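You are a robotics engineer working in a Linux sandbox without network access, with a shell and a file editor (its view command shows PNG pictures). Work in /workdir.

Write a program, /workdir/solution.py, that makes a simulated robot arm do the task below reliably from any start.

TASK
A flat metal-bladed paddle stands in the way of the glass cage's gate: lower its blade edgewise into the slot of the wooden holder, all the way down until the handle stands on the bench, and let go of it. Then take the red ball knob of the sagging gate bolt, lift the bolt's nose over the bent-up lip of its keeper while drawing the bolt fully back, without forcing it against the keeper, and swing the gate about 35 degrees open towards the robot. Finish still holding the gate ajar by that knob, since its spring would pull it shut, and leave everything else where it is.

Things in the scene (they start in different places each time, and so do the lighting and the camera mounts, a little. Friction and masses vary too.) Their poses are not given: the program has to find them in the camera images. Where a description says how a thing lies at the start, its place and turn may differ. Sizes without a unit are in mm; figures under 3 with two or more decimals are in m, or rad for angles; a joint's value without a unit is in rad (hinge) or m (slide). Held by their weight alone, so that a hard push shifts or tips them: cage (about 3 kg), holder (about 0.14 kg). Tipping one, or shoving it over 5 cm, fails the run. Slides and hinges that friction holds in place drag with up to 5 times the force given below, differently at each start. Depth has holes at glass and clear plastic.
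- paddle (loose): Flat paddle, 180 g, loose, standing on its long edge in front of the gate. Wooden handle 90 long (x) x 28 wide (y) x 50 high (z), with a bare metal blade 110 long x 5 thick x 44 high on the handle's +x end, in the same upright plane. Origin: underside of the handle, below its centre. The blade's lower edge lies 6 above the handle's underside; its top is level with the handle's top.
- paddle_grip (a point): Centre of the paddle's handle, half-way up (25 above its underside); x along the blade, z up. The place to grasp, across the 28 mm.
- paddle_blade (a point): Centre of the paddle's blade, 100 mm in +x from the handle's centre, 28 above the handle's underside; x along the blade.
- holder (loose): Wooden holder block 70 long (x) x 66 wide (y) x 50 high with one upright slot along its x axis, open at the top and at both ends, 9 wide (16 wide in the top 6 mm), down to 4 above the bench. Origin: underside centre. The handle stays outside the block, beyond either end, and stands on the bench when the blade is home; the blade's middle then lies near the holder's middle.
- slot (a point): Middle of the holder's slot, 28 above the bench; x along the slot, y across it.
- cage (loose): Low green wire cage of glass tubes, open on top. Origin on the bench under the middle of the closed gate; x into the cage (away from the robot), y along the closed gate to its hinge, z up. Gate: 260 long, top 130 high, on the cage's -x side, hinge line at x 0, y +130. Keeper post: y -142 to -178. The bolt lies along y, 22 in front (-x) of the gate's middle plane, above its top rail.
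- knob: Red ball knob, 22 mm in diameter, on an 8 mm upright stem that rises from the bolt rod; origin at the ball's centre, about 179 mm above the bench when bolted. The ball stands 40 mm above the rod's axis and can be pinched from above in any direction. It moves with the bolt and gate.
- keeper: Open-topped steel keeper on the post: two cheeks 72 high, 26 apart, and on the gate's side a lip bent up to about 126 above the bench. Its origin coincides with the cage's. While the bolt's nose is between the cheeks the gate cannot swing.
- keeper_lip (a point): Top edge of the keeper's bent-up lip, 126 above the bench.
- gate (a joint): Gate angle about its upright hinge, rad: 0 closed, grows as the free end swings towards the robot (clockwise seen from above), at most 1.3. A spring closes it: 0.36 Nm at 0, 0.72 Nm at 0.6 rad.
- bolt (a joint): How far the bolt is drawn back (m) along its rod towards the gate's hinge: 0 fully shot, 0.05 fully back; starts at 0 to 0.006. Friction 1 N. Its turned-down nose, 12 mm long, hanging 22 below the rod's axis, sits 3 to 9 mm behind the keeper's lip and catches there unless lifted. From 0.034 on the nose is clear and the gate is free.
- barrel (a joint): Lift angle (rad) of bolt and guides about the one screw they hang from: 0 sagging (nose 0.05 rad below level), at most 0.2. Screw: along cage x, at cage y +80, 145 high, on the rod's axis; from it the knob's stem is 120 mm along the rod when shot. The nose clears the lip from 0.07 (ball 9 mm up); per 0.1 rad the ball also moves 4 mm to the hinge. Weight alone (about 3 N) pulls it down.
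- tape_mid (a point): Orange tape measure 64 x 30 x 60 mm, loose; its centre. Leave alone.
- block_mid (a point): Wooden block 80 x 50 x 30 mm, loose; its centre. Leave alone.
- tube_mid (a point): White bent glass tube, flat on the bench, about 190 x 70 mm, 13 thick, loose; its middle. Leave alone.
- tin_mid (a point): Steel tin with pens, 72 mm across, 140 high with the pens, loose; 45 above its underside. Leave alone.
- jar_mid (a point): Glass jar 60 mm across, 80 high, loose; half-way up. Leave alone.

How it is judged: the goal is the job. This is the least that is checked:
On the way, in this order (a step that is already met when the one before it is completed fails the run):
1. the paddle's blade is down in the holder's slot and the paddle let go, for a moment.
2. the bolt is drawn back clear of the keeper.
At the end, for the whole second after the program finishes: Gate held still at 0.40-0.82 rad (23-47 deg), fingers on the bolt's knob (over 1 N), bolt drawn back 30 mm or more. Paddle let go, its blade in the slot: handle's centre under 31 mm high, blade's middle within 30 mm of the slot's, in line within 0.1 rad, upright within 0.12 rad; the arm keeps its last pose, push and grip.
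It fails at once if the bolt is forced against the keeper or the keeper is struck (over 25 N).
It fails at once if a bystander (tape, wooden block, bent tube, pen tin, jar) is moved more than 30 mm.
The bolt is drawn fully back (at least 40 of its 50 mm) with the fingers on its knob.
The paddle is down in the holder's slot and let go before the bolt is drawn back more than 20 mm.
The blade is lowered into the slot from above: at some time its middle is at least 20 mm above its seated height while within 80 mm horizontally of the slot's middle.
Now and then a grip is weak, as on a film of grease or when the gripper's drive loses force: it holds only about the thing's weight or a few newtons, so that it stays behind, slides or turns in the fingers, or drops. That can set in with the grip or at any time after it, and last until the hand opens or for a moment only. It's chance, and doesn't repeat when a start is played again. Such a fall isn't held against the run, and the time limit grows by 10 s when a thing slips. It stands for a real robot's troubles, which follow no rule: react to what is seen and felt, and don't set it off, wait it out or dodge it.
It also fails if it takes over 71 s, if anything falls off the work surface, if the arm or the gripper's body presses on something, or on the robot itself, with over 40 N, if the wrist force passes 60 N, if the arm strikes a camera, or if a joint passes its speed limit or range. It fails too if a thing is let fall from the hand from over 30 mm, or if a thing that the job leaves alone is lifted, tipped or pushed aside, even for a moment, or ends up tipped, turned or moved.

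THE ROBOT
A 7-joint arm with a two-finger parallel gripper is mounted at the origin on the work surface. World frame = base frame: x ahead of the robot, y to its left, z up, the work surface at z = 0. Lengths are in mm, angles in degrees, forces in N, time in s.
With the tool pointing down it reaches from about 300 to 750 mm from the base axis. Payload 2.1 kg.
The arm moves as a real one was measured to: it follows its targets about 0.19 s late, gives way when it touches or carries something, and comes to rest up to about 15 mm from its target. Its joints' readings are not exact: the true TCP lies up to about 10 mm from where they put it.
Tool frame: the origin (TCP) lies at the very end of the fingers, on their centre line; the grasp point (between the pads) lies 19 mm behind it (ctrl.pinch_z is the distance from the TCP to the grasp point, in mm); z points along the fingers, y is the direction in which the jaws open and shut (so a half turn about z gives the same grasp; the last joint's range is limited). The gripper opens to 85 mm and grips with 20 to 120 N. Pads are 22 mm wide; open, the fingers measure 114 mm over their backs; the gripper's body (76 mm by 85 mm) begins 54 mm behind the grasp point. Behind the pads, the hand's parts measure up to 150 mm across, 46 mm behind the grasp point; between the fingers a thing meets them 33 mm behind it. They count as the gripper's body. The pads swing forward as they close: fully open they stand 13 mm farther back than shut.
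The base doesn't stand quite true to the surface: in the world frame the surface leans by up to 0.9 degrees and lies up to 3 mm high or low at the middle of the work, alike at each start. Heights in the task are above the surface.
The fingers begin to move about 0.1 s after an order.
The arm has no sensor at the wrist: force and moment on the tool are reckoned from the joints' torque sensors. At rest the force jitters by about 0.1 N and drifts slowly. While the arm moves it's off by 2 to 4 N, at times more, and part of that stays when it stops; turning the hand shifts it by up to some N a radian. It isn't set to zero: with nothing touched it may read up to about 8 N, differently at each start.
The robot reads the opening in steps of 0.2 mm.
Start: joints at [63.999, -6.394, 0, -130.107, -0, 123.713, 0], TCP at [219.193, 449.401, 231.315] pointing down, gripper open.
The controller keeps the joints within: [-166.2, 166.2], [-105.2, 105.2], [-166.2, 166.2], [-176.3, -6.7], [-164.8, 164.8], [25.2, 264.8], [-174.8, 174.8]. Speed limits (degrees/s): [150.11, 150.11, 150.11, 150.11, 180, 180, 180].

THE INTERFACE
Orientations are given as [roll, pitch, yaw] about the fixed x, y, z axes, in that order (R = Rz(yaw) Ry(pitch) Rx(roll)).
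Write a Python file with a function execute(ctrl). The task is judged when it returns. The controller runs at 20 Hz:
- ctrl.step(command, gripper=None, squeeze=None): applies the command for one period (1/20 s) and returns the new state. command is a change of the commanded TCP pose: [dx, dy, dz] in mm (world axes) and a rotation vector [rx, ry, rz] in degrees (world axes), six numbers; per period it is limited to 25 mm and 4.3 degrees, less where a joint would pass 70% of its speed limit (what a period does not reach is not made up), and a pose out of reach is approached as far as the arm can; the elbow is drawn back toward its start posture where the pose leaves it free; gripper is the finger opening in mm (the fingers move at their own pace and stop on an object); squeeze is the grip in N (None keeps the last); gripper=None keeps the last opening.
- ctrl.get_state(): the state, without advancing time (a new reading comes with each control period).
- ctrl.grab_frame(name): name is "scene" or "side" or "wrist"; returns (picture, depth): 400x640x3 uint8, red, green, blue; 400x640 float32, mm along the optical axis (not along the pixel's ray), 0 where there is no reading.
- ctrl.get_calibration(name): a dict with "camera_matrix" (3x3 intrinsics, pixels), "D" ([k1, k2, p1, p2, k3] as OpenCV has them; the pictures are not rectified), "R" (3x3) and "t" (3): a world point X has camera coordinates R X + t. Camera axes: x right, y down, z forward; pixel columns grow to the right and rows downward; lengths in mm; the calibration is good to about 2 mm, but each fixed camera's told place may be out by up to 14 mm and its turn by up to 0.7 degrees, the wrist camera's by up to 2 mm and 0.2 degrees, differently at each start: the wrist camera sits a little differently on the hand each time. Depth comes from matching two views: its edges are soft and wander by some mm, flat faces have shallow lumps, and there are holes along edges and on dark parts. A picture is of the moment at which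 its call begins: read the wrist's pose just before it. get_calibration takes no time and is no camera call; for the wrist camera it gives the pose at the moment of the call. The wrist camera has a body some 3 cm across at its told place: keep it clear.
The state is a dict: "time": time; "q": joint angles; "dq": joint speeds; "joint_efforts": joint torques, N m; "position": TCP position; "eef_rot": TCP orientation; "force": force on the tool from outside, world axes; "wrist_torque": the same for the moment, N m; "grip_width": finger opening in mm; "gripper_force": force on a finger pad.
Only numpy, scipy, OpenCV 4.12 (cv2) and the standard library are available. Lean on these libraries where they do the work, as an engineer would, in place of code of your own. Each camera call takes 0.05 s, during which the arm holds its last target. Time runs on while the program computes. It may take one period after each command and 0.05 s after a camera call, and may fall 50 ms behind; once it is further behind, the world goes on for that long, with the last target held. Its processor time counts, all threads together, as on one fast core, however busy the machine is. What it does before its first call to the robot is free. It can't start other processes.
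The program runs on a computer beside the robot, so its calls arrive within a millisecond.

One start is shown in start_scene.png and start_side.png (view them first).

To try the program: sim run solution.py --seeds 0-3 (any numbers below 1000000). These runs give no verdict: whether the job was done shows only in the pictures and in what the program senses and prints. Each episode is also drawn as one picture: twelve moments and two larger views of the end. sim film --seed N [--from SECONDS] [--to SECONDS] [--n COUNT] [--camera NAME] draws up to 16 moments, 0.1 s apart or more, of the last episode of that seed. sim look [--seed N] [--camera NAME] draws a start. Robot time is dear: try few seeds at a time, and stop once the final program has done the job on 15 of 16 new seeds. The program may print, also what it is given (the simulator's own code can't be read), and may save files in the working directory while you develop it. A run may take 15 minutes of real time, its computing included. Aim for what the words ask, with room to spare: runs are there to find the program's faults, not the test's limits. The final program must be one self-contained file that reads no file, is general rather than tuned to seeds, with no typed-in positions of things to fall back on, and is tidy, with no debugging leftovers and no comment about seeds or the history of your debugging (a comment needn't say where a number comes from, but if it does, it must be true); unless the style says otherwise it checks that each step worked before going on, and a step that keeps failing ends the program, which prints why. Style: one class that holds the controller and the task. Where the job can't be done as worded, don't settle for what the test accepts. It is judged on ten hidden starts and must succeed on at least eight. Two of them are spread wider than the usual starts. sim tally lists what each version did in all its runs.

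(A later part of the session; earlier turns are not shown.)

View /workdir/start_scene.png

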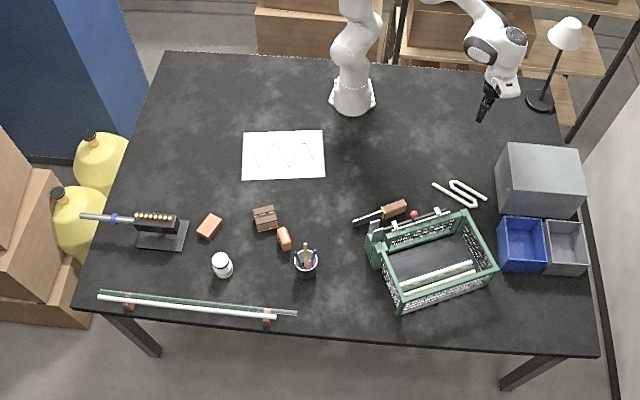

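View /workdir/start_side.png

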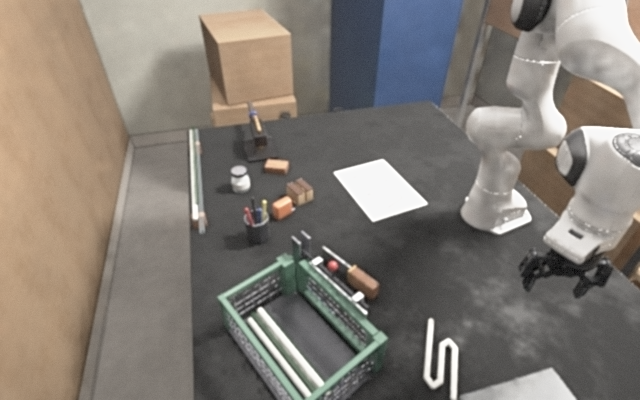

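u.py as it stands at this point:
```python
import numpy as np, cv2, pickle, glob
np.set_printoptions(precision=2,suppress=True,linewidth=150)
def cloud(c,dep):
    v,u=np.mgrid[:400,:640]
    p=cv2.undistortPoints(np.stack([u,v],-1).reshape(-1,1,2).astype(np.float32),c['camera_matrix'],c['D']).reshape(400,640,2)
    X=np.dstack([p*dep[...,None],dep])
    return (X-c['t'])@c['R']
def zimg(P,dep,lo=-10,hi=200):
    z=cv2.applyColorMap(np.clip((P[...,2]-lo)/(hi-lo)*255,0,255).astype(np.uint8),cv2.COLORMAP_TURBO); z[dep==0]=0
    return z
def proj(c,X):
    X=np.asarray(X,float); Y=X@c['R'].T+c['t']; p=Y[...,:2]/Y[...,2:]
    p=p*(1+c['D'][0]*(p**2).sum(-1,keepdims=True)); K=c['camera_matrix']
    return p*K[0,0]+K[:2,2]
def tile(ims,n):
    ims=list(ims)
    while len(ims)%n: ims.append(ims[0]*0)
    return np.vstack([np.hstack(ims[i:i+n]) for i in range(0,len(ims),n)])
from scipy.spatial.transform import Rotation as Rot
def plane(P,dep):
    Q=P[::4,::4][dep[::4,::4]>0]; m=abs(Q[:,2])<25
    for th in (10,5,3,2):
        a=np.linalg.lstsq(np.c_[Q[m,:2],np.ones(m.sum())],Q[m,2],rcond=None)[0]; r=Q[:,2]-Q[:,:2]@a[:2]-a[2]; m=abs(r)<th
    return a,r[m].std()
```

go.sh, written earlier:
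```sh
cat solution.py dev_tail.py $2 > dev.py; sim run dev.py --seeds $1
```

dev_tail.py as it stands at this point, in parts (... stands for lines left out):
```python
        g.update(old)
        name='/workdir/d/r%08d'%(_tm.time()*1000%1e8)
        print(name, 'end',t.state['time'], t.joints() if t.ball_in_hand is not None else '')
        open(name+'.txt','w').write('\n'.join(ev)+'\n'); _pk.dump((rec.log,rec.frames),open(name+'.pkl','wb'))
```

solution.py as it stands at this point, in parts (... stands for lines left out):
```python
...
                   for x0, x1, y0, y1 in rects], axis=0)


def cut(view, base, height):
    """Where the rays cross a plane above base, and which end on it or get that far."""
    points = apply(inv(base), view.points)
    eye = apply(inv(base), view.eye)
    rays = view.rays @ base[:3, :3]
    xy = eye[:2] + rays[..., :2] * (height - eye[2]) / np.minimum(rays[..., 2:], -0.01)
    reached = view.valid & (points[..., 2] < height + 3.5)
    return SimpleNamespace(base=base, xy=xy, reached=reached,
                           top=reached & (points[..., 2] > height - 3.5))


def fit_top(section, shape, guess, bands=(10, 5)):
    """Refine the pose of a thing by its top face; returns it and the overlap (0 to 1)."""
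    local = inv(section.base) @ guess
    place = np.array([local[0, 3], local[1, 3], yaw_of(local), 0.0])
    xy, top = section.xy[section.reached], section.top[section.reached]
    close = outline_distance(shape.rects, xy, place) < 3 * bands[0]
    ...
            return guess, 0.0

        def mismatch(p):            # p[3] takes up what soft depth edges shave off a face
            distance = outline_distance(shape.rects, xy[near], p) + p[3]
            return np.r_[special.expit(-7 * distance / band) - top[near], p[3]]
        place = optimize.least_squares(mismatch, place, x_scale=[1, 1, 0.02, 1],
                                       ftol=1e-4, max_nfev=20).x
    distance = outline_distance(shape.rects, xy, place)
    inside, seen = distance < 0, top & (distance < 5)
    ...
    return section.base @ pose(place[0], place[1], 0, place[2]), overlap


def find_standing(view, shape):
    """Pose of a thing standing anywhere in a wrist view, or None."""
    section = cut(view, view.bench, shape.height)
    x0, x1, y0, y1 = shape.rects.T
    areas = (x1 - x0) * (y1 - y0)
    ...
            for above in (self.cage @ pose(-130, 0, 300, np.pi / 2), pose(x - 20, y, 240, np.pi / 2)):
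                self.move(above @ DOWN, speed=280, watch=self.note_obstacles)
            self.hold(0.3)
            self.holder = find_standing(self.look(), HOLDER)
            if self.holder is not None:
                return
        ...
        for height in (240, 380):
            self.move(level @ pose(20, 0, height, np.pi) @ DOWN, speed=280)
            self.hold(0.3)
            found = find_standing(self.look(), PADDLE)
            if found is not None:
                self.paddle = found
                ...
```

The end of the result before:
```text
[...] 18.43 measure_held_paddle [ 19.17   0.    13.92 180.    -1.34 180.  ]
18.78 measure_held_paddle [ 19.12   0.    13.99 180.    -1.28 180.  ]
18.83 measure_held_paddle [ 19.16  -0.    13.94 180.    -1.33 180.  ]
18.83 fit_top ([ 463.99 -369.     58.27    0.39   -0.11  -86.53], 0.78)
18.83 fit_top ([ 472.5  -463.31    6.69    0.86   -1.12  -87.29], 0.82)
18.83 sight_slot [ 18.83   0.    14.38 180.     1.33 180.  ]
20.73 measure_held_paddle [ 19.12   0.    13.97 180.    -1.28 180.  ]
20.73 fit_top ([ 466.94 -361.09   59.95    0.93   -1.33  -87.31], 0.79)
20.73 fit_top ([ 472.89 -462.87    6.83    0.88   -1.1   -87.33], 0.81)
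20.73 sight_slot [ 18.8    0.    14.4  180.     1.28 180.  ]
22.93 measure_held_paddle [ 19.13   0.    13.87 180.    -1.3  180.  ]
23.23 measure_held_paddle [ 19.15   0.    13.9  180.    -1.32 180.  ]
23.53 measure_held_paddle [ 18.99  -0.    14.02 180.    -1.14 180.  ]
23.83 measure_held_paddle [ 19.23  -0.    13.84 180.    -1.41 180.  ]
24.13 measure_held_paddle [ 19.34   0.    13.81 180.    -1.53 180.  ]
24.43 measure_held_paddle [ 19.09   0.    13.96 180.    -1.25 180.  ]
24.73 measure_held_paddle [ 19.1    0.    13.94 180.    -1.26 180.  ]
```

```bash
cd /workdir; ls -la d/r*; python3 - <<'E'
s=open('dev_tail.py').read()
s=s.replace("_pk.dump((rec.log,rec.frames),open(name+'.pkl','wb'))","_pk.dump(rec.log,open(name+'.pkl','wb'))\n        for i in range(0,len(rec.frames),8): _pk.dump(rec.frames[i:i+8],open(name+'.f%03d'%i,'wb'))")
open('dev_tail.py','w').write(s)
s=open('solution.py').read()
s=s.replace("yaw_of(local), 0.0])","yaw_of(local)])")
s=s.replace("outline_distance(shape.rects, xy[near], p) + p[3]","outline_distance(shape.rects, xy[near], place + p[:3]) + p[3]")
s=s.replace("""place = optimize.least_squares(mismatch, place, x_scale=[1, 1, 0.02, 1],
                                       ftol=1e-4, max_nfev=20).x""","""place += optimize.least_squares(mismatch, np.zeros(4), x_scale=[2, 2, 0.04, 1],
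                                        ftol=1e-4, max_nfev=20).x[:3]""")
s=s.replace("def cut(view, base, height):","def cut(view, base, height, slack=3.5):").replace("height + 3.5","height + slack").replace("height - 3.5","height - slack")
s=s.replace("section = cut(view, view.bench, shape.height)","section = cut(view, view.bench, shape.height, slack)").replace("def find_standing(view, shape):","def find_standing(view, shape, slack):")
s=s.replace("find_standing(self.look(), HOLDER)","find_standing(self.look(), HOLDER, slack=5)").replace("find_standing(self.look(), PADDLE)","find_standing(self.look(), PADDLE, slack=14)")
open('solution.py','w').write(s)
E
cat >> u.py <<'E'
import os
def load(n=None):
    n='d/'+n if n else max(glob.glob('d/r*.pkl'),key=os.path.getmtime)[:-4]
    return pickle.load(open(n+'.pkl','rb')),sum((pickle.load(open(f,'rb')) for f in sorted(glob.glob(n+'.f*'))),[])
E
cat > lg.py <<'E'
import sys
from u import *
import solution as S
np.set_printoptions(precision=1,linewidth=220,formatter={'float':'{:5.1f}'.format})
n=sys.argv[1]; n='d/'+n if n!='-' else max(glob.glob('d/r*.pkl'),key=os.path.getmtime)[:-4]
log=pickle.load(open(n+'.pkl','rb')); a,b,k=map(float,sys.argv[2:5])
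for i in range(4,len(log),int(k)):
    s,T,trim,tag,cage,holder,bih=log[i]
    if a<=s['time']<=b:
        H=S.rigid(Rot.from_euler('xyz',s['eef_rot'],degrees=True).as_matrix(),s['position']); e=S.difference(H,log[i-3][1])*[1,1,1,57.3,57.3,57.3]
        j=S.knob_joints(S.apply(np.linalg.inv(cage)@H,bih))*[57.3,1,100] if bih is not None else s['position']
        print('%.2f'%s['time'],j,'e',e,'tr',trim[:3],'F',s['force'],'w %.1f g %.0f'%(s['grip_width'],s['gripper_force']),'/'.join(tag.split('/')[-3:])[-28:])
E
rm d/r*; sh go.sh 1; grep -v measure_held $(ls -t d/r*.txt | head -1); python3 lg.py - 10 50 3
```

```text
-rw-r--r-- 1 agent agent 67108864 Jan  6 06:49 d/r18175839.pkl
-rw-r--r-- 1 agent agent     3311 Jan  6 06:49 d/r18175839.txt
seed 1: ran (46.0 s, 0.3 s of it while the program computed)
  peaks (forces smoothed over 0.04 s; joint_speed as a share of its limit): {'wrist_N': 8.39, 'joint_speed': 0.34}
  printed:
    /workdir/d/r18236573 end 44.4667 [ 0.61 48.76  0.07]
seed 1 drawn, picture: /workdir/pics/film_16_1.png
1 run
0.12 glance ((476.51, -455.13), (480.00, 235.35), (658.61, -200.57), (596.37, -446.49))
5.42 fit_top ([ 469.51 -470.46    6.44   -1.3    -0.57    3.75], 0.55)
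5.42 fit_top ([ 469.58 -470.3     6.44   -0.59    1.3    92.83], 0.82)
5.42 fit_top ([ 469.51 -470.46    6.44    1.3     0.57 -176.25], 0.55)
5.42 fit_top ([ 469.58 -470.3     6.44    0.59   -1.3   -87.17], 0.82)
5.42 find_standing [ 469.58 -470.3     6.44   -0.59    1.3    92.83]
5.42 locate_holder 
8.42 fit_top ([471.98 227.26   4.91  -1.91   0.26  88.02], 0.82)
8.42 fit_top ([ 489.25  202.26    5.62    0.53    1.85 -173.65], 0.24)
8.42 fit_top ([471.88 227.64   4.9    1.91  -0.25 -92.23], 0.92)
8.47 fit_top ([452.96 205.54   4.4   -0.23  -1.91  -2.88], 0.24)
8.47 find_standing [471.88 227.64   4.9    1.91  -0.25 -92.23]
8.47 locate_paddle 
8.47 plan_carry (, 653.72)
10.12 fit_top ([468.18 230.45   3.98   1.79  -0.03 -92.08], 0.89)
13.22 set_fingers 27.22
13.27 grasp_paddle 
18.67 fit_top ([ 465.61 -369.38   61.34    0.39   -1.03  -86.31], 0.91)
18.67 fit_top ([ 472.54 -463.51    6.69    0.87   -1.11  -87.46], 0.82)
18.67 sight_slot [ 18.96  -0.9   10.93 180.     0.43 179.22]
20.57 fit_top ([ 468.14 -362.75   59.44    1.13   -1.06  -87.48], 0.91)
20.57 fit_top ([ 472.75 -463.53    6.77    0.89   -1.1   -87.6 ], 0.83)
20.57 sight_slot [  18.84   -0.87   10.88 -180.      0.48  179.13]
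25.82 insert_paddle 
26.27 set_fingers 51.94
27.67 fit_top ([ 472.45 -466.68    6.61    0.78   -1.22  -87.45], 0.81)
27.67 fit_top ([ 467.64 -368.      4.5     0.8    -1.21  -88.05], 0.81)
27.67 paddle_is_seated True
31.17 find_ball [573.82 207.64 184.64]
31.17 fit_top ([600.54 245.87   7.37  -0.5   -1.96   0.09], 0.83)
31.17 locate_cage 
31.22 find_ball [573.42 207.86 184.86]
32.57 find_ball [572.2  208.58 184.7 ]
34.82 find_ball [571.49 209.27 184.75]
36.02 set_fingers 19.04
36.02 grasp_knob 
36.02 joints [-0.    2.76  0.  ]
36.32 find_ball [571.65 209.34 184.82]
36.62 find_ball [571.72 209.28 184.97]
36.92 find_ball [571.59 209.85 187.02]
37.22 find_ball [571.46 212.93 195.61]
37.57 joints [-0.    2.65  0.12]
37.87 find_ball [571.35 214.39 199.04]
38.17 find_ball [570.99 214.88 199.49]
38.47 find_ball [569.56 221.04 200.69]
38.77 find_ball [568.02 229.79 202.36]
39.07 find_ball [568.69 239.37 200.44]
39.37 find_ball [569.87 249.76 196.83]
39.67 find_ball [570.89 257.79 195.29]
39.97 find_ball [571.01 260.54 195.13]
40.47 joints [ 0.   49.2   0.12]
40.77 find_ball [570.78 260.61 195.15]
41.07 find_ball [569.88 260.93 194.92]
41.37 find_ball [565.47 261.83 194.83]
41.67 find_ball [554.82 265.23 195.09]
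41.97 find_ball [544.32 269.12 194.64]
42.27 find_ball [533.81 273.17 192.56]
42.57 find_ball [524.47 278.14 191.03]
42.87 find_ball [516.54 283.39 190.26]
43.17 find_ball [510.64 288.1  189.47]
43.47 find_ball [507.22 291.18 189.08]
44.52 find_ball [506.22 292.07 188.95]
44.52 open_gate 
44.52 joints [ 0.61 48.76  0.07]
10.02 [466.3 208.5  68.9] e [ -2.6  -1.5  -5.3   0.1   0.8   0.0] tr [  3.7   1.8  -2.0] F [  0.8  -0.7  -0.5] w 60.0 g 0 tow_paddle/grasp_paddle/hold
10.22 [468.0 210.3  69.2] e [ -0.9   0.2  -5.1   0.1   0.3   0.1] tr [  4.5   2.2   0.2] F [  2.1  -1.9  -1.2] w 60.0 g 0 grasp_paddle/move/follow
10.37 [468.7 211.1  69.4] e [ -0.2   1.0  -3.4   0.1   0.1   0.1] tr [  4.8   2.0   2.3] F [  1.3  -1.5  -0.3] w 60.0 g 0 grasp_paddle/move/follow
10.52 [469.8 211.2  69.4] e [  1.1   0.8   3.2   0.0  -0.2   0.0] tr [  4.7   1.5   2.9] F [  1.4   0.1   0.7] w 60.0 g 0 grasp_paddle/move/follow
10.67 [470.7 211.3  65.0] e [  2.3   0.5   9.0  -0.0  -0.4  -0.0] tr [  4.0   1.3   0.6] F [  0.9  -0.6   0.6] w 60.0 g 0 grasp_paddle/move/follow
10.82 [469.9 211.2  53.1] e [  1.8  -0.1   9.3  -0.1  -0.3  -0.0] tr [  3.4   1.1   0.5] F [  1.7   0.5   0.2] w 60.0 g 0 grasp_paddle/move/follow
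10.97 [468.2 211.2  38.3] e [  0.5  -0.5   6.7  -0.0  -0.1  -0.0] tr [  2.9   1.2  -3.0] F [  1.5   0.6   1.1] w 60.0 g 0 grasp_paddle/move/follow
11.12 [466.6 211.2  24.0] e [ -0.9  -1.0   2.7  -0.0   0.1  -0.0] tr [  2.9   1.4  -5.3] F [  1.2  -0.7  -0.8] w 60.0 g 0 grasp_paddle/move/follow
11.27 [464.9 211.2  12.6] e [ -2.3  -1.2  -2.1  -0.0   0.2  -0.0] tr [  3.4   1.9  -5.8] F [  1.1  -0.9  -1.0] w 60.0 g 0 w_paddle/grasp_paddle/settle
11.42 [464.1 211.4   7.3] e [ -3.1  -1.1  -5.9  -0.0   0.2   0.1] tr [  4.6   2.4  -4.3] F [  1.7  -1.0   0.2] w 60.0 g 0 w_paddle/grasp_paddle/settle
11.57 [465.1 211.7   7.5] e [ -2.2  -0.7  -5.8  -0.0   0.1   0.1] tr [  5.8   2.8  -1.7] F [  1.8  -0.8  -0.7] w 60.0 g 0 w_paddle/grasp_paddle/settle
11.72 [467.6 212.7   9.0] e [  0.4   0.2  -4.3  -0.0  -0.2   0.1] tr [  6.4   3.0   0.5] F [  0.3  -1.2  -1.3] w 60.0 g 0 w_paddle/grasp_paddle/settle
11.87 [469.6 213.3  10.1] e [  2.4   0.8  -3.2   0.0  -0.4   0.1] tr [  5.9   2.8   2.1] F [  0.1  -2.6  -1.1] w 60.0 g 0 w_paddle/grasp_paddle/settle
12.02 [470.5 213.4  10.6] e [  3.3   0.9  -2.7  -0.0  -0.5   0.1] tr [  4.8   2.4   3.4] F [  1.1  -2.2  -0.9] w 60.0 g 0 w_paddle/grasp_paddle/settle
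12.17 [470.6 213.3  10.6] e [  3.4   0.8  -2.7  -0.0  -0.5   0.1] tr [  3.4   2.1   4.5] F [  1.0  -2.1  -0.9] w 60.0 g 0 w_paddle/grasp_paddle/settle
12.32 [470.7 213.2  10.7] e [  3.5   0.7  -2.6  -0.1  -0.5   0.1] tr [  1.9   1.7   5.6] F [  0.6  -2.0  -0.3] w 60.0 g 0 w_paddle/grasp_paddle/settle
12.47 [471.2 213.3  11.4] e [  3.9   0.8  -1.9  -0.0  -0.6   0.2] tr [  0.4   1.4   6.6] F [  0.3  -1.2   0.8] w 60.0 g 0 w_paddle/grasp_paddle/settle
12.62 [470.9 213.2  12.3] e [  3.6   0.7  -1.0  -0.1  -0.5   0.0] tr [ -1.2   1.1   7.2] F [  0.3   0.1   0.8] w 60.0 g 0 w_paddle/grasp_paddle/settle
12.77 [470.0 213.2  13.2] e [  2.8   0.7  -0.1  -0.1  -0.3  -0.2] tr [ -2.2   0.9   7.5] F [ -0.8  -0.4  -0.2] w 60.0 g 0 dle/grasp_paddle/set_fingers
12.92 [469.5 213.4  13.8] e [  2.2   0.9   0.5  -0.1  -0.2  -0.3] tr [ -2.2   0.9   7.5] F [  1.3  -0.7  -1.4] w 46.8 g 0 dle/grasp_paddle/set_fingers
13.07 [467.1 213.6  14.6] e [ -0.2   1.1   1.3  -0.2   0.1  -0.3] tr [ -2.2   0.9   7.5] F [  1.0  -0.1  -2.2] w 27.2 g 79 dle/grasp_paddle/set_fingers
13.22 [467.2 213.5  15.0] e [ -0.0   1.0   1.7  -0.2   0.1  -0.4] tr [ -2.2   0.9   7.5] F [  0.3  -0.7  -2.3] w 27.2 g 79 dle/grasp_paddle/set_fingers
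13.42 [467.7 212.3  14.9] e [  0.4  -0.2   1.6  -0.3   0.1  -0.5] tr [ -2.3   0.7   6.8] F [  1.4  -0.6  -1.8] w 27.2 g 79 stow_paddle/move/follow
13.62 [468.1 211.7  15.1] e [  0.2  -0.2  -1.4  -0.2   0.1  -0.7] tr [ -2.4   0.8   6.4] F [  0.9  -0.3  -3.1] w 27.2 g 79 stow_paddle/move/follow
13.77 [468.9 211.2  16.9] e [ -0.4   0.4  -6.1  -0.1   0.1  -0.7] tr [ -2.4   0.8   7.7] F [  2.2   0.2  -5.4] w 27.2 g 79 stow_paddle/move/follow
13.97 [470.6 210.3  23.6] e [  0.3   0.4  -4.3  -0.1  -0.0  -0.5] tr [ -2.3   0.6  10.2] F [  0.3   0.6  -2.8] w 27.2 g 79 stow_paddle/follow
14.12 [471.6 209.5  27.7] e [  1.2   1.1  -0.6  -0.0  -0.1  -0.3] tr [ -2.6   0.4  11.4] F [  0.9  -0.1  -3.1] w 27.2 g 79 stow_paddle/follow
14.32 [472.6 204.0  29.6] e [  2.3   2.8   1.5  -0.1  -0.1  -0.0] tr [ -3.3  -0.1  11.2] F [  0.3   0.3  -3.3] w 27.2 g 79 stow_paddle/follow
14.52 [471.0 189.7  28.3] e [  0.8   1.2   0.3  -0.3   0.3   0.1] tr [ -2.8  -0.0   9.6] F [  0.4   0.7  -2.5] w 27.2 g 79 stow_paddle/follow
14.67 [470.3 174.4  27.0] e [  0.2   3.6  -0.6  -0.6   0.7  -0.0] tr [ -2.4  -0.0   8.2] F [  1.0   0.3  -2.7] w 27.2 g 79 stow_paddle/follow
14.87 [469.5 147.4  25.4] e [ -0.3  -1.1  -1.9  -0.8   1.2  -0.2] tr [ -2.1  -0.0   7.1] F [  0.7   0.3  -3.5] w 27.2 g 79 stow_paddle/follow
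15.02 [469.6 126.5  24.5] e [ -0.1   4.3  -2.5  -0.8   1.3  -0.2] tr [ -1.8  -0.0   6.1] F [  1.5   0.2  -2.5] w 27.2 g 79 stow_paddle/follow
15.22 [469.5  92.5  23.0] e [  0.1   0.1  -3.6  -0.8   1.3  -0.3] tr [ -1.5  -0.0   5.2] F [  1.5   0.1  -3.4] w 27.2 g 79 stow_paddle/follow
15.42 [469.1  55.4  21.9] e [ -0.0  -4.3  -4.4  -0.7   1.4  -0.3] tr [ -1.3  -0.0   4.5] F [  1.9  -1.2  -1.7] w 27.2 g 79 stow_paddle/follow
15.57 [468.6  26.8  21.3] e [ -0.2   2.2  -4.7  -0.7   1.4  -0.5] tr [ -1.1  -0.0   3.8] F [  1.2   1.1  -3.5] w 27.2 g 79 stow_paddle/follow
15.77 [467.8 -15.8  21.0] e [ -0.7  -3.3  -4.8  -0.6   1.4  -0.5] tr [ -1.0  -0.0   3.3] F [  0.8  -0.1  -4.2] w 27.2 g 79 stow_paddle/follow
15.92 [466.0 -46.0  21.1] e [ -2.2   4.9  -4.5  -0.5   1.4  -0.5] tr [ -0.8  -0.0   2.8] F [  1.5   1.0  -2.7] w 27.2 g 79 stow_paddle/follow
16.12 [460.9 -89.7  21.9] e [ -7.0   0.6  -3.6  -0.4   1.3  -0.6] tr [ -0.7  -0.0   2.4] F [  2.2   0.1  -4.5] w 27.2 g 79 stow_paddle/follow
16.32 [459.7 -132.5  25.7] e [ -7.8  -2.6   0.1  -0.3   0.5  -0.5] tr [ -0.6  -0.0   2.1] F [  1.7  -0.2  -1.3] w 27.2 g 79 stow_paddle/follow
16.47 [459.7 -164.0  27.3] e [ -7.5   5.4   1.6  -0.5  -0.0  -0.6] tr [ -0.5  -0.0   1.8] F [  0.0  -0.5  -3.1] w 27.2 g 79 stow_paddle/follow
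16.67 [459.0 -207.5  27.4] e [ -7.8   0.8   1.5  -0.6  -0.1  -0.6] tr [ -0.4  -0.0   1.5] F [ -0.7  -1.2  -2.3] w 27.2 g 79 stow_paddle/follow
16.82 [458.1 -234.1  29.1] e [ -8.3   7.2  -2.7  -0.6   0.1  -0.7] tr [ -0.4  -0.0   1.3] F [  0.8   0.1  -4.1] w 27.2 g 79 stow_paddle/follow
17.02 [461.4 -254.8  39.9] e [ -4.7  -0.1  -8.6  -0.5   0.1  -0.8] tr [ -0.3  -0.0   1.1] F [  0.8  -1.7  -2.8] w 27.2 g 79 stow_paddle/follow
17.22 [465.1 -267.3  53.7] e [ -0.6   0.3 -10.3  -0.3   0.1  -0.7] tr [ -0.3  -0.0   1.0] F [  1.0  -0.3  -2.7] w 27.2 g 79 stow_paddle/follow
17.37 [465.4 -282.2  63.3] e [ -0.1   7.7  -8.7  -0.2  -0.1  -0.7] tr [ -0.2  -0.0   0.8] F [  2.9   1.2  -2.8] w 27.2 g 79 stow_paddle/follow
17.57 [460.4 -312.9  71.4] e [ -4.8   4.5  -1.0  -0.4  -0.2  -0.8] tr [ -0.2  -0.0   0.7] F [  1.5  -0.7  -2.6] w 27.2 g 79 stow_paddle/follow
17.72 [457.8 -333.0  72.4] e [ -7.3   8.1  -0.3  -0.5  -0.1  -0.8] tr [ -0.2  -0.0   0.6] F [  1.5   1.5  -2.2] w 27.2 g 79 stow_paddle/follow
17.92 [457.0 -355.8  71.3] e [ -7.9   4.5  -1.7  -0.6   0.1  -0.8] tr [ -0.2  -0.0   0.5] F [  1.0  -0.3  -2.9] w 27.2 g 79 stow_paddle/follow
18.12 [457.4 -372.2  70.4] e [ -7.5   2.5  -2.8  -0.7   0.2  -0.7] tr [  2.1  -1.6   1.2] F [  2.7  -2.1  -1.9] w 27.2 g 79 stow_paddle/follow
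18.27 [458.8 -381.0  70.6] e [ -6.0   2.8  -2.7  -0.6   0.3  -0.5] tr [  5.0  -2.8   2.4] F [  0.9  -0.3  -3.3] w 27.2 g 79 stow_paddle/follow
18.42 [461.8 -386.1  71.6] e [ -2.9   0.8  -1.9  -0.4   0.3  -0.2] tr [  7.2  -3.8   3.4] F [ -0.2   0.3  -3.0] w 27.2 g 79 stow_paddle/hold
18.57 [465.0 -388.0  72.4] e [  0.2  -1.1  -1.1  -0.2   0.2   0.0] tr [  7.9  -3.8   4.1] F [  0.7  -1.0  -3.4] w 27.2 g 79 stow_paddle/hold
18.82 [467.3 -388.1  72.8] e [  2.5  -1.2  -0.6  -0.0   0.1   0.1] tr [  7.2  -3.2   4.4] F [  1.1  -1.1  -3.5] w 27.2 g 79 insert_paddle/move/follow
18.97 [468.0 -387.1  72.4] e [  2.3  -2.3   0.4   0.2   0.2   0.6] tr [  6.1  -2.6   4.5] F [  1.2  -2.4  -2.7] w 27.2 g 79 insert_paddle/move/follow
19.12 [469.2 -385.0  71.6] e [  2.3  -3.3   1.4   0.4   0.3   1.4] tr [  5.1  -1.4   4.2] F [  0.5  -1.1  -2.5] w 27.2 g 79 _paddle/insert_paddle/settle
19.27 [469.7 -383.2  70.7] e [  2.7  -1.8   0.7   0.6   0.4   1.3] tr [  4.1  -0.2   3.7] F [  1.4  -1.4  -2.7] w 27.2 g 79 _paddle/insert_paddle/settle
19.42 [468.8 -381.7  69.4] e [  1.8  -0.3  -0.6   0.8   0.4   0.8] tr [  3.0   0.3   3.6] F [  1.3  -1.5  -3.1] w 27.2 g 79 _paddle/insert_paddle/settle
19.57 [468.2 -380.9  68.0] e [  1.2   0.5  -2.0   0.8   0.4   0.2] tr [  2.4   0.3   4.0] F [  1.3  -1.5  -2.4] w 27.2 g 79 _paddle/insert_paddle/settle
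19.72 [468.3 -380.9  66.8] e [  1.3   0.5  -3.2   0.6   0.2  -0.2] tr [  1.9   0.1   5.1] F [ -0.4  -1.0  -2.4] w 27.2 g 79 _paddle/insert_paddle/settle
19.87 [468.7 -381.1  66.1] e [  1.7   0.3  -3.9   0.5  -0.1  -0.4] tr [  1.3  -0.1   6.5] F [  0.9  -2.3  -3.2] w 27.2 g 79 _paddle/insert_paddle/settle
20.02 [469.2 -381.2  66.1] e [  2.2   0.2  -3.9   0.4  -0.2  -0.4] tr [  0.5  -0.2   8.2] F [  0.9  -1.6  -2.8] w 27.2 g 79 _paddle/insert_paddle/settle
20.17 [469.3 -381.1  67.1] e [  2.2   0.3  -2.9   0.4  -0.3  -0.4] tr [ -0.4  -0.3   9.7] F [  0.8  -0.6  -3.0] w 27.2 g 79 _paddle/insert_paddle/settle
20.32 [468.9 -381.2  68.9] e [  1.9   0.2  -1.1   0.2  -0.4  -0.3] tr [ -1.3  -0.4  10.7] F [  1.1  -0.8  -4.6] w 27.2 g 79 _paddle/insert_paddle/settle
20.47 [468.1 -381.4  70.4] e [  1.1  -0.0   0.3   0.1  -0.3  -0.1] tr [ -2.0  -0.4  10.9] F [  2.1  -1.4  -3.7] w 27.2 g 79 _paddle/insert_paddle/settle
20.67 [467.2 -381.3  71.0] e [  0.2   0.1   1.0  -0.1  -0.2  -0.0] tr [ -2.3  -0.4  10.7] F [  2.4  -2.7  -2.1] w 27.2 g 79 insert_paddle/move/follow
20.82 [466.6 -381.0  70.5] e [ -0.5   0.4   1.4  -0.1  -0.1   0.0] tr [ -2.3  -0.5  10.3] F [  1.5  -2.4  -2.2] w 27.2 g 79 insert_paddle/move/follow
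20.97 [465.6 -380.0  69.3] e [ -1.7   1.4   3.4   0.0   0.0   0.1] tr [ -1.9  -0.7   9.4] F [  1.9  -1.0  -2.1] w 27.2 g 79 insert_paddle/move/follow
21.12 [465.0 -379.3  68.3] e [ -2.5   2.1   4.2   0.1   0.1   0.1] tr [ -1.1  -1.4   7.8] F [  1.5  -2.3  -2.4] w 27.2 g 79 _paddle/insert_paddle/settle
21.27 [464.9 -379.2  67.9] e [ -2.6   2.3   3.8   0.1   0.0   0.0] tr [  0.0  -2.4   6.1] F [  2.5  -1.4  -3.0] w 27.2 g 79 _paddle/insert_paddle/settle
21.42 [465.2 -379.4  67.6] e [ -2.3   2.0   3.6   0.0  -0.0  -0.0] tr [  1.1  -3.3   4.5] F [  1.9  -1.1  -1.7] w 27.2 g 79 _paddle/insert_paddle/settle
21.57 [465.4 -379.5  66.4] e [ -2.2   1.9   2.3  -0.0  -0.1  -0.0] tr [  2.0  -4.1   3.2] F [  2.7  -0.8  -1.4] w 27.2 g 79 _paddle/insert_paddle/settle
21.72 [465.2 -379.6  64.6] e [ -2.3   1.8   0.5  -0.0  -0.0  -0.0] tr [  2.9  -4.9   2.4] F [  0.6  -0.4  -2.2] w 27.2 g 79 _paddle/insert_paddle/settle
21.87 [465.1 -379.5  63.2] e [ -2.4   1.9  -0.9   0.0  -0.0  -0.0] tr [  3.9  -5.7   2.4] F [  1.3   0.1  -1.4] w 27.2 g 79 _paddle/insert_paddle/settle
22.02 [465.2 -379.4  62.7] e [ -2.4   2.0  -1.3   0.0   0.0   0.0] tr [  4.9  -6.5   2.9] F [  0.2  -0.8  -2.6] w 27.2 g 79 _paddle/insert_paddle/settle
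22.17 [465.5 -379.8  63.0] e [ -2.0   1.6  -1.0  -0.0  -0.0   0.0] tr [  5.9  -7.3   3.4] F [  0.7  -0.5  -2.5] w 27.2 g 79 _paddle/insert_paddle/settle
22.32 [466.7 -380.6  63.8] e [ -0.9   0.8  -0.3  -0.1  -0.1   0.0] tr [  6.6  -7.9   3.8] F [  0.8  -0.6  -1.9] w 27.2 g 79 _paddle/insert_paddle/settle
22.47 [467.7 -381.5  64.2] e [  0.2  -0.1   0.2  -0.2  -0.2   0.0] tr [  6.8  -8.1   3.8] F [  0.7  -0.4  -2.2] w 27.2 g 79 _paddle/insert_paddle/settle
22.62 [468.4 -382.1  64.2] e [  0.9  -0.7   0.1  -0.2  -0.3   0.0] tr [  6.6  -8.0   3.7] F [ -0.2   0.6  -1.7] w 27.2 g 79 insert_paddle/move/follow
22.82 [468.5 -382.1  63.0] e [  0.9  -0.7  -0.2  -0.2  -0.2   0.0] tr [  6.2  -7.7   3.7] F [  1.2  -0.8  -1.7] w 27.2 g 79 insert_paddle/move/follow
< truncated lines 152-183 >
...   0.7  -5.5   0.2   0.2  -0.3] tr [ -1.5  -1.1   5.7] F [  1.3   0.2  -1.6] w 51.9 g 0 rise/move/follow
28.12 [470.3 -409.1 176.5] e [  2.0  -0.1 -16.1   0.4   0.2  -0.2] tr [ -1.3  -0.9   4.9] F [  0.6  -0.3  -2.8] w 51.9 g 0 rise/move/follow
28.27 [471.7 -410.1 211.8] e [  3.4  -1.0 -13.4   0.2  -0.0  -0.2] tr [ -1.1  -0.8   4.2] F [  0.7  -1.5  -0.2] w 51.9 g 0 rise/move/follow
28.42 [471.2 -409.6 238.6] e [  2.9  -0.6  -1.4  -0.0  -0.4  -0.2] tr [ -2.5  -0.4   8.3] F [ -0.5  -1.6   0.2] w 57.8 g 0 locate_cage/move/follow
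28.57 [470.1 -406.8 246.3] e [  1.4  -0.7   6.1   0.0  -0.4  -0.1] tr [ -3.1  -0.3   7.7] F [  0.8  -1.4  -0.9] w 78.7 g 0 locate_cage/move/follow
28.72 [473.2 -398.9 244.9] e [  2.3  -7.5   4.1   0.4  -0.2   0.6] tr [ -2.6  -0.2   6.6] F [  1.0  -1.0  -0.8] w 85.0 g 0 locate_cage/move/follow
28.87 [478.2 -378.6 241.9] e [  3.6 -12.6  -0.1   0.9   0.1   1.0] tr [ -2.3  -0.2   5.7] F [  1.8  -2.2  -1.5] w 85.0 g 0 locate_cage/move/follow
29.02 [485.8 -344.6 241.9] e [  6.1 -13.4  -1.7   1.4   0.4   1.1] tr [ -1.9  -0.2   4.9] F [  1.3  -2.0  -1.3] w 85.0 g 0 locate_cage/move/follow
29.17 [493.9 -300.9 244.4] e [  7.9 -11.9  -1.1   1.7   0.7   1.2] tr [ -1.7  -0.2   4.2] F [  1.5  -1.2  -1.1] w 85.0 g 0 locate_cage/move/follow
29.32 [501.0 -251.2 247.5] e [  8.0 -10.5  -0.3   1.7   1.0   1.3] tr [ -1.4  -0.1   3.6] F [  0.7  -2.5  -0.9] w 85.0 g 0 locate_cage/move/follow
29.47 [507.6 -197.9 250.2] e [  6.8  -9.9  -0.0   1.4   1.2   1.4] tr [ -1.2  -0.1   3.1] F [  2.3   0.8   0.0] w 85.0 g 0 locate_cage/move/follow
29.62 [513.9 -142.5 252.6] e [  5.0  -9.8  -0.2   0.9   1.3   1.5] tr [ -1.1  -0.1   2.6] F [  1.0  -2.3  -1.3] w 85.0 g 0 locate_cage/move/follow
29.77 [520.5 -86.2 254.9] e [  3.3  -9.9  -0.5   0.4   1.2   1.6] tr [ -0.9  -0.1   2.3] F [  0.7  -1.6  -1.4] w 85.0 g 0 locate_cage/move/follow
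29.92 [526.3 -30.3 256.6] e [  0.9  -9.8  -1.5  -0.0   1.0   1.6] tr [ -0.8  -0.1   1.9] F [  0.2  -1.7   0.8] w 85.0 g 0 locate_cage/move/follow
30.07 [528.0  23.3 257.6] e [ -5.3  -9.9  -2.9  -0.3   0.7   1.5] tr [ -0.7  -0.1   1.7] F [  0.3   0.4  -1.0] w 85.0 g 0 locate_cage/move/follow
30.22 [531.7  74.0 262.1] e [ -8.9  -9.1  -0.7  -0.2  -0.0   1.4] tr [ -0.6  -0.1   1.4] F [  1.1   0.2  -1.3] w 85.0 g 0 locate_cage/move/follow
30.37 [537.3 120.5 265.5] e [ -9.8  -7.1   0.6   0.4  -0.7   1.2] tr [ -0.5  -0.0   1.2] F [  1.2  -0.8  -0.6] w 85.0 g 0 locate_cage/move/follow
30.52 [542.4 158.8 266.8] e [-10.2  -6.2   0.2   0.7  -0.8   1.0] tr [ -0.4  -0.0   1.0] F [  1.4  -0.6  -0.1] w 85.0 g 0 locate_cage/move/follow
30.67 [547.4 188.5 267.2] e [ -9.5  -5.2  -0.8   0.9  -0.7   1.0] tr [ -0.4  -0.0   0.9] F [  0.7   0.2  -0.8] w 85.0 g 0 locate_cage/move/follow
30.82 [551.2 209.9 267.0] e [ -8.4  -2.3  -1.8   1.0  -0.5   0.9] tr [  0.9   0.5   1.0] F [  2.4  -1.7  -0.9] w 85.0 g 0 locate_cage/move/follow
30.97 [554.3 219.8 266.9] e [ -6.2   1.2  -2.2   0.9  -0.3   0.7] tr [  4.2   0.9   1.9] F [  1.1  -1.4  -0.2] w 85.0 g 0 locate_cage/hold
31.12 [558.5 220.5 267.5] e [ -2.0   1.8  -1.6   0.6  -0.0   0.3] tr [  6.2   0.2   2.8] F [  0.1  -0.4  -0.1] w 85.0 g 0 locate_cage/hold
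31.37 [  2.0 -50.5  70.7] e [  2.7  -0.0  -0.5   0.3   0.2  -0.1] tr [  5.8  -0.1   3.1] F [  0.8  -1.3  -0.9] w 79.5 g 0 grasp_knob/move/follow
31.52 [  1.9 -50.0  70.3] e [  2.9   0.0   0.4   0.2   0.2  -0.1] tr [  4.5  -0.0   3.3] F [ -0.2  -1.3  -0.9] w 58.6 g 0 grasp_knob/move/follow
31.67 [  1.9 -47.9  68.7] e [  1.4   0.6   4.5  -0.1   0.6  -0.1] tr [  3.5  -0.1   2.6] F [  1.0   0.4  -0.7] w 47.9 g 0 grasp_knob/move/follow
31.82 [  1.7 -42.4  64.3] e [  0.2   0.8   7.8  -0.3   1.1  -0.1] tr [  3.0  -0.1   2.3] F [  0.5  -0.5   1.6] w 47.9 g 0 grasp_knob/move/follow
31.97 [  1.1 -33.4  56.4] e [ -0.0   0.9   7.5  -0.2   1.2  -0.2] tr [  2.6  -0.1   1.9] F [  0.3  -0.2   1.3] w 47.9 g 0 grasp_knob/move/follow
32.12 [  0.5 -24.4  46.6] e [ -0.4   0.7   5.6  -0.2   1.3  -0.4] tr [  2.2  -0.1   1.7] F [  1.4  -1.0  -0.5] w 47.9 g 0 grasp_knob/move/follow
32.27 [  0.0 -17.4  37.4] e [ -0.5   0.6   3.8  -0.1   1.3  -0.5] tr [  2.4  -0.4  -0.5] F [  0.0  -1.6   0.9] w 47.9 g 0 grasp_knob/move/follow
32.42 [ -0.4 -12.6  30.0] e [ -0.0   0.4   0.9  -0.0   0.9  -0.4] tr [  2.6  -0.6  -1.7] F [  0.2   0.1   1.2] w 47.9 g 0 open_gate/grasp_knob/settle
32.62 [ -0.7 -10.4  26.4] e [  0.6   0.4  -3.5  -0.0   0.3  -0.3] tr [  2.5  -0.8  -1.5] F [ -0.1  -1.2   1.1] w 47.9 g 0 grasp_knob/move/follow
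32.77 [ -0.9  -9.3  25.8] e [  1.3   1.0  -3.9  -0.0   0.0  -0.2] tr [  2.2  -1.1   0.1] F [ -0.2  -0.7   0.8] w 47.9 g 0 grasp_knob/move/follow
32.92 [ -0.9  -8.2  23.9] e [  1.4   0.8   0.3  -0.0  -0.2  -0.2] tr [  1.6  -1.5   1.2] F [  2.2  -0.5   0.1] w 47.9 g 0 grasp_knob/move/follow
33.07 [ -0.2  -6.2  18.6] e [ -0.2  -0.3   4.6  -0.1  -0.3  -0.2] tr [  1.2  -1.7   0.4] F [  0.6  -0.1   1.6] w 47.9 g 0 grasp_knob/move/follow
33.22 [  0.5  -2.6  10.3] e [ -1.7  -1.0   5.1  -0.1  -0.2  -0.2] tr [  1.5  -1.5  -1.7] F [  1.2  -1.0   0.2] w 47.9 g 0 grasp_knob/move/follow
33.37 [  0.8   0.8   1.5] e [ -2.3  -1.2   1.1  -0.1  -0.1  -0.2] tr [  2.3  -1.0  -3.4] F [  1.4  -1.5   0.4] w 47.9 g 0 open_gate/grasp_knob/settle
33.52 [  0.7   2.5  -3.2] e [ -1.8  -1.1  -3.9  -0.2   0.0  -0.2] tr [  3.2  -0.5  -3.1] F [  0.2  -0.0   0.2] w 47.9 g 0 open_gate/grasp_knob/settle
33.67 [  0.5   2.8  -4.0] e [ -1.5  -1.1  -4.8  -0.2  -0.0  -0.2] tr [  4.0  -0.1  -1.2] F [  0.1  -1.1  -0.4] w 47.9 g 0 open_gate/grasp_knob/settle
33.82 [  0.5   2.8  -4.0] e [ -1.2  -1.2  -4.8  -0.3  -0.1  -0.2] tr [  4.5   0.4   0.8] F [  0.3  -0.6  -0.3] w 47.9 g 0 open_gate/grasp_knob/settle
33.97 [  0.3   2.8  -3.6] e [ -0.6  -1.1  -4.3  -0.4  -0.2  -0.1] tr [  5.0   0.9   2.8] F [  1.2  -1.6  -0.8] w 47.9 g 0 open_gate/grasp_knob/settle
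34.12 [ -0.2   2.8  -2.4] e [  0.9  -1.0  -2.9  -0.4  -0.4   0.0] tr [  5.0   1.4   4.4] F [  0.8  -0.4  -0.2] w 47.9 g 0 open_gate/grasp_knob/settle
34.27 [ -0.8   2.6  -1.3] e [  2.5  -1.0  -1.5  -0.4  -0.6   0.1] tr [  4.4   1.8   5.4] F [  0.2  -1.0  -0.3] w 47.9 g 0 open_gate/grasp_knob/settle
34.42 [ -1.1   2.5  -0.7] e [  3.4  -1.0  -0.7  -0.4  -0.7   0.2] tr [  3.2   2.2   5.9] F [ -0.8  -0.6  -0.1] w 47.9 g 0 open_gate/grasp_knob/settle
34.57 [ -1.1   2.7  -0.6] e [  3.4  -0.8  -0.6  -0.3  -0.7   0.2] tr [  1.8   2.6   6.2] F [ -0.1  -0.7   0.5] w 47.9 g 0 open_gate/grasp_knob/settle
34.72 [ -1.0   3.4  -0.7] e [  3.1   0.0  -0.7  -0.1  -0.6   0.2] tr [  0.4   2.9   6.5] F [  0.2  -1.3  -1.2] w 47.9 g 0 open_gate/grasp_knob/settle
34.92 [ -1.1   3.5  -0.8] e [  2.7   0.8  -0.8   0.1  -0.5   0.1] tr [ -0.8   2.7   6.8] F [  1.6  -1.1  -0.9] w 47.9 g 0 grasp_knob/move/follow
35.07 [ -0.9   3.6  -1.1] e [  2.2   0.7  -1.1   0.1  -0.3   0.0] tr [ -1.9   2.4   7.1] F [  1.3  -0.6   0.1] w 47.9 g 0 grasp_knob/move/follow
35.22 [ -0.5   3.7  -1.1] e [  1.5   0.4  -1.2   0.1  -0.1  -0.0] tr [ -2.7   2.1   7.6] F [  1.2  -0.3   0.6] w 47.9 g 0 open_gate/grasp_knob/settle
35.37 [ -0.2   3.6  -0.7] e [  0.8   0.5  -0.8   0.0  -0.0  -0.0] tr [ -3.3   1.9   8.1] F [  0.2  -1.3  -0.8] w 47.9 g 0 open_gate/grasp_knob/settle
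35.52 [ -0.1   3.2  -0.1] e [  0.3   0.4  -0.1   0.0   0.0  -0.0] tr [ -3.5   1.7   8.3] F [  0.8  -1.1  -0.9] w 47.9 g 0 open_gate/grasp_knob/settle
35.67 [ -0.1   2.9   0.4] e [  0.2   0.3   0.5  -0.0   0.0  -0.0] tr [ -3.5   1.7   8.3] F [  0.9  -0.6  -0.9] w 42.1 g 0 _gate/grasp_knob/set_fingers
35.82 [  0.1   2.5   0.5] e [ -0.5   0.0   0.6  -0.0   0.2  -0.0] tr [ -3.5   1.7   8.3] F [ -0.4  -0.4   3.8] w 20.0 g 32 _gate/grasp_knob/set_fingers
35.97 [  0.3   2.5   0.9] e [ -0.9   0.1   1.0  -0.1   0.2  -0.0] tr [ -3.5   1.7   8.3] F [  1.8  -0.1  -2.0] w 19.0 g 49 _gate/grasp_knob/set_fingers
36.12 [  0.0   2.8   0.0] e [ -0.9   0.1   1.0  -0.1   0.2  -0.0] tr [ -3.3   1.7   8.0] F [  1.4  -0.4  -1.5] w 19.0 g 49 open_gate/guide_knob/follow
36.27 [  0.0   2.8  -0.0] e [ -0.0  -0.2  -0.5  -0.1   0.2  -0.0] tr [ -3.0   1.7   7.8] F [  1.3  -0.4  -1.0] w 19.0 g 49 open_gate/guide_knob/follow
36.47 [  0.0   2.8   0.0] e [  0.1  -0.7  -2.4  -0.1   0.2  -0.0] tr [ -3.0   1.8   8.2] F [  1.4  -1.0  -2.2] w 19.0 g 49 open_gate/guide_knob/follow
36.67 [  0.0   2.9   0.2] e [  0.4  -1.6  -5.2  -0.1   0.2   0.1] tr [ -3.1   2.2   9.6] F [  2.0  -1.7  -4.6] w 19.0 g 49 open_gate/guide_knob/follow
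36.82 [  0.0   2.9   1.1] e [  0.6  -2.5  -7.4  -0.1   0.1   0.2] tr [ -3.3   3.1  12.1] F [  2.8  -1.9  -5.3] w 19.0 g 49 open_gate/guide_knob/follow
37.02 [  0.0   2.8   5.8] e [  0.8  -2.1  -5.0  -0.1   0.0   0.3] tr [ -3.6   4.1  15.0] F [  4.1  -2.2  -6.3] w 19.0 g 49 open_gate/guide_knob/follow
37.17 [ -0.0   2.7   9.3] e [  0.9  -1.6  -3.3  -0.1  -0.0   0.4] tr [ -3.9   4.9  16.9] F [  3.2  -1.7  -7.1] w 19.0 g 49 open_gate/guide_knob/follow
37.37 [ -0.0   2.7  11.9] e [  0.9  -0.7  -1.2  -0.0  -0.1   0.5] tr [ -4.3   5.4  17.8] F [  3.7  -1.1  -7.0] w 19.0 g 49 open_gate/settle
37.52 [ -0.0   2.7  12.2] e [  0.9  -0.6  -0.8  -0.0  -0.0   0.5] tr [ -4.7   5.7  18.0] F [  4.2  -1.1  -7.3] w 19.0 g 49 open_gate/settle
37.67 [ -0.0   2.7  12.3] e [  0.9  -0.6  -0.8  -0.0  -0.0   0.4] tr [ -5.1   5.9  18.0] F [  4.1  -1.5  -7.7] w 19.0 g 49 open_gate/guide_knob/follow
37.82 [  0.0   2.7  12.3] e [  0.8  -0.9  -0.8  -0.0  -0.0   0.4] tr [ -5.4   6.2  18.0] F [  4.1  -1.6  -7.5] w 19.0 g 49 open_gate/guide_knob/follow
38.02 [  0.0   2.8  12.6] e [  0.8  -2.4  -0.3  -0.1  -0.0   0.4] tr [ -5.8   6.7  18.0] F [  4.2  -2.4  -6.8] w 19.0 g 49 open_gate/guide_knob/follow
38.22 [  0.2   4.3  13.2] e [  0.2  -3.4   0.5  -0.1   0.0   0.2] tr [ -6.1   8.0  18.0] F [  5.1  -3.7  -6.8] w 19.0 g 49 open_gate/guide_knob/follow
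38.37 [  0.5   7.1  14.0] e [ -0.6  -3.8   1.5  -0.0  -0.0   0.0] tr [ -6.1   9.5  17.6] F [  4.9  -4.9  -5.4] w 19.0 g 49 open_gate/guide_knob/follow
38.57 [  1.0  12.1  15.7] e [ -2.0  -2.3   3.0   0.0  -0.2  -0.2] tr [ -5.6  10.9  16.8] F [  5.0  -3.1  -6.4] w 19.0 g 49 open_gate/guide_knob/follow
38.72 [  1.2  15.4  16.7] e [ -2.4  -3.4   4.1   0.1  -0.2  -0.3] tr [ -4.7  12.0  15.4] F [  5.1  -3.5  -5.0] w 19.0 g 49 open_gate/guide_knob/follow
38.92 [  1.2  21.8  16.6] e [ -2.3  -2.3   3.7   0.1  -0.2  -0.2] tr [ -3.7  13.0  13.7] F [  5.0  -4.7  -5.3] w 19.0 g 49 open_gate/guide_knob/follow
39.12 [  1.0  29.9  15.1] e [ -1.6  -0.4   1.9   0.1  -0.1  -0.1] tr [ -2.7  14.0  12.3] F [  4.2  -2.8  -4.5] w 19.0 g 49 open_gate/guide_knob/follow
39.27 [  0.7  35.8  13.6] e [ -0.9  -0.4   0.5   0.1  -0.0   0.0] tr [ -2.2  14.2  11.7] F [  3.7  -3.6  -6.5] w 19.0 g 49 open_gate/guide_knob/follow
39.47 [  0.3  42.7  12.4] e [ -0.1   1.2  -0.6   0.1   0.0   0.1] tr [ -1.9  14.1  11.7] F [  3.5  -2.9  -5.8] w 19.0 g 49 open_gate/guide_knob/follow
39.62 [  0.2  46.3  12.0] e [  0.1   0.8  -0.8   0.1   0.1   0.2] tr [ -1.9  13.7  12.0] F [  5.0  -3.2  -5.4] w 19.0 g 49 open_gate/guide_knob/follow
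39.82 [  0.2  49.1  12.1] e [  0.1   0.7  -0.7   0.1   0.2   0.1] tr [ -2.0  13.1  12.3] F [  3.6  -3.2  -7.7] w 19.0 g 49 open_gate/guide_knob/follow
40.02 [  0.2  49.1  12.1] e [  0.1  -1.0  -0.6   0.0   0.2   0.0] tr [ -2.0  13.1  12.6] F [  3.1  -4.5  -7.0] w 19.0 g 49 open_gate/hold
40.17 [  0.2  49.2  12.1] e [  0.1  -1.3  -0.5   0.0   0.2   0.0] tr [ -2.1  13.6  12.8] F [  3.2  -4.8  -6.4] w 19.0 g 49 open_gate/hold
40.32 [  0.2  49.1  12.1] e [  0.1  -1.3  -0.5  -0.0   0.2  -0.0] tr [ -2.1  14.1  13.0] F [  2.4  -5.0  -6.6] w 19.0 g 49 open_gate/hold
40.47 [  0.2  49.2  12.1] e [  0.1  -1.2  -0.5  -0.0   0.2  -0.0] tr [ -2.1  14.6  13.2] F [  2.5  -5.0  -6.2] w 19.0 g 49 open_gate/hold
40.62 [  0.2  49.2  12.2] e [  0.1  -1.2  -0.5  -0.1   0.1  -0.1] tr [ -2.2  15.1  13.4] F [  2.8  -5.1  -5.7] w 19.0 g 49 open_gate/guide_knob/follow
40.82 [  0.3  49.3  12.1] e [  0.6  -1.2  -0.5  -0.1   0.2  -0.1] tr [ -2.3  15.7  13.6] F [  2.8  -6.4  -4.4] w 19.0 g 49 open_gate/guide_knob/follow
40.97 [  0.6  49.3  11.9] e [  2.2  -1.5  -0.5  -0.2   0.2   0.3] tr [ -2.7  16.2  13.8] F [  3.4  -7.6  -3.3] w 19.0 g 49 open_gate/guide_knob/follow
41.17 [  1.5  49.4  11.9] e [  3.4  -1.7  -0.2  -0.4   0.5   0.3] tr [ -3.8  16.9  14.0] F [  2.2 -10.1  -3.2] w 19.0 g 49 open_gate/guide_knob/follow
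41.32 [  2.8  49.4  12.0] e [  5.0  -1.9   0.1  -0.6   0.6   0.8] tr [ -5.5  17.6  14.0] F [  1.2  -7.9  -3.3] w 19.0 g 49 open_gate/guide_knob/follow
41.52 [  6.4  49.3  12.6] e [  2.5  -1.0   0.7  -0.7   0.8   0.4] tr [ -7.0  18.0  13.9] F [  4.6  -7.1  -3.9] w 19.0 g 49 open_gate/guide_knob/follow
41.72 [ 10.2  49.2  13.0] e [  0.6   0.2   1.3  -0.6   0.7  -0.4] tr [ -8.0  18.0  13.6] F [  3.6  -8.4  -3.0] w 19.0 g 49 open_gate/guide_knob/follow
41.87 [ 12.8  49.2  13.0] e [  1.5   0.2   1.6  -0.5   0.4   0.2] tr [ -8.4  17.9  13.0] F [  3.3  -8.2  -3.7] w 19.0 g 49 open_gate/guide_knob/follow
42.07 [ 16.5  49.1  11.4] e [  0.3   0.4   0.8  -0.3   0.0  -0.2] tr [ -8.8  17.8  12.4] F [  3.8  -9.1  -3.2] w 19.0 g 49 open_gate/guide_knob/follow
42.22 [ 19.0  49.1  10.2] e [  1.4  -0.3   0.4  -0.2  -0.2   0.3] tr [ -9.1  17.7  12.1] F [  3.1  -7.9  -3.7] w 19.0 g 49 open_gate/guide_knob/follow
42.42 [ 22.6  49.0   9.0] e [  0.6  -0.0  -0.1  -0.1  -0.3   0.0] tr [ -9.3  17.7  12.0] F [  3.3  -7.0  -3.7] w 19.0 g 49 open_gate/guide_knob/follow
42.62 [ 25.9  49.0   8.4] e [ -0.1   0.6  -0.2  -0.0  -0.3  -0.4] tr [ -9.7  17.8  12.0] F [  3.3  -6.5  -3.6] w 19.0 g 49 open_gate/guide_knob/follow
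42.77 [ 28.1  48.9   8.1] e [  0.8   0.1  -0.0   0.0  -0.2   0.2] tr [ -9.8  17.6  12.1] F [  2.6  -9.9  -4.5] w 19.0 g 49 open_gate/guide_knob/follow
42.97 [ 30.8  48.9   7.5] e [  0.2   0.6  -0.2   0.1  -0.2  -0.2] tr [-10.0  17.5  12.1] F [  4.8  -7.5  -4.5] w 19.0 g 49 open_gate/guide_knob/follow
43.12 [ 32.3  48.8   7.2] e [  0.8   0.1  -0.1   0.1  -0.1   0.1] tr [-10.2  17.3  12.2] F [  3.3  -7.3  -4.3] w 19.0 g 49 open_gate/guide_knob/follow
43.32 [ 34.0  48.8   6.9] e [  0.4   0.5  -0.2   0.1  -0.1  -0.1] tr [-10.4  17.1  12.2] F [  4.2  -7.6  -4.5] w 19.0 g 49 open_gate/guide_knob/follow
43.52 [ 34.9  48.8   6.8] e [  0.3   0.7  -0.2   0.1  -0.1  -0.2] tr [-10.7  16.9  12.3] F [  5.5  -7.7  -4.8] w 19.0 g 49 open_gate/hold
43.67 [ 35.1  48.8   6.7] e [  0.3   0.7  -0.2   0.1  -0.1  -0.2] tr [-10.8  16.6  12.4] F [  5.0  -7.6  -5.9] w 19.0 g 49 open_gate/hold
43.82 [ 35.1  48.8   6.8] e [  0.3   0.7  -0.2   0.1  -0.1  -0.2] tr [-10.9  16.3  12.5] F [  5.3  -7.7  -5.9] w 19.0 g 49 open_gate/hold
43.97 [ 35.1  48.8   6.7] e [  0.3   0.7  -0.3   0.1  -0.1  -0.2] tr [-11.0  16.0  12.5] F [  5.1  -7.8  -5.7] w 19.0 g 49 open_gate/hold
44.12 [ 35.1  48.8   6.7] e [  0.3   0.7  -0.2   0.1  -0.1  -0.2] tr [-11.0  16.0  12.5] F [  5.2  -7.9  -5.8] w 19.0 g 49 open_gate/hold
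44.27 [ 35.1  48.7   6.7] e [  0.3   0.7  -0.2   0.1  -0.1  -0.2] tr [-11.0  16.0  12.5] F [  5.2  -7.7  -5.8] w 19.0 g 49 open_gate/hold
44.42 [ 35.1  48.8   6.7] e [  0.3   0.7  -0.2   0.1  -0.1  -0.2] tr [-11.0  16.0  12.5] F [  5.2  -7.7  -5.9] w 19.0 g 49 open_gate/hold
```

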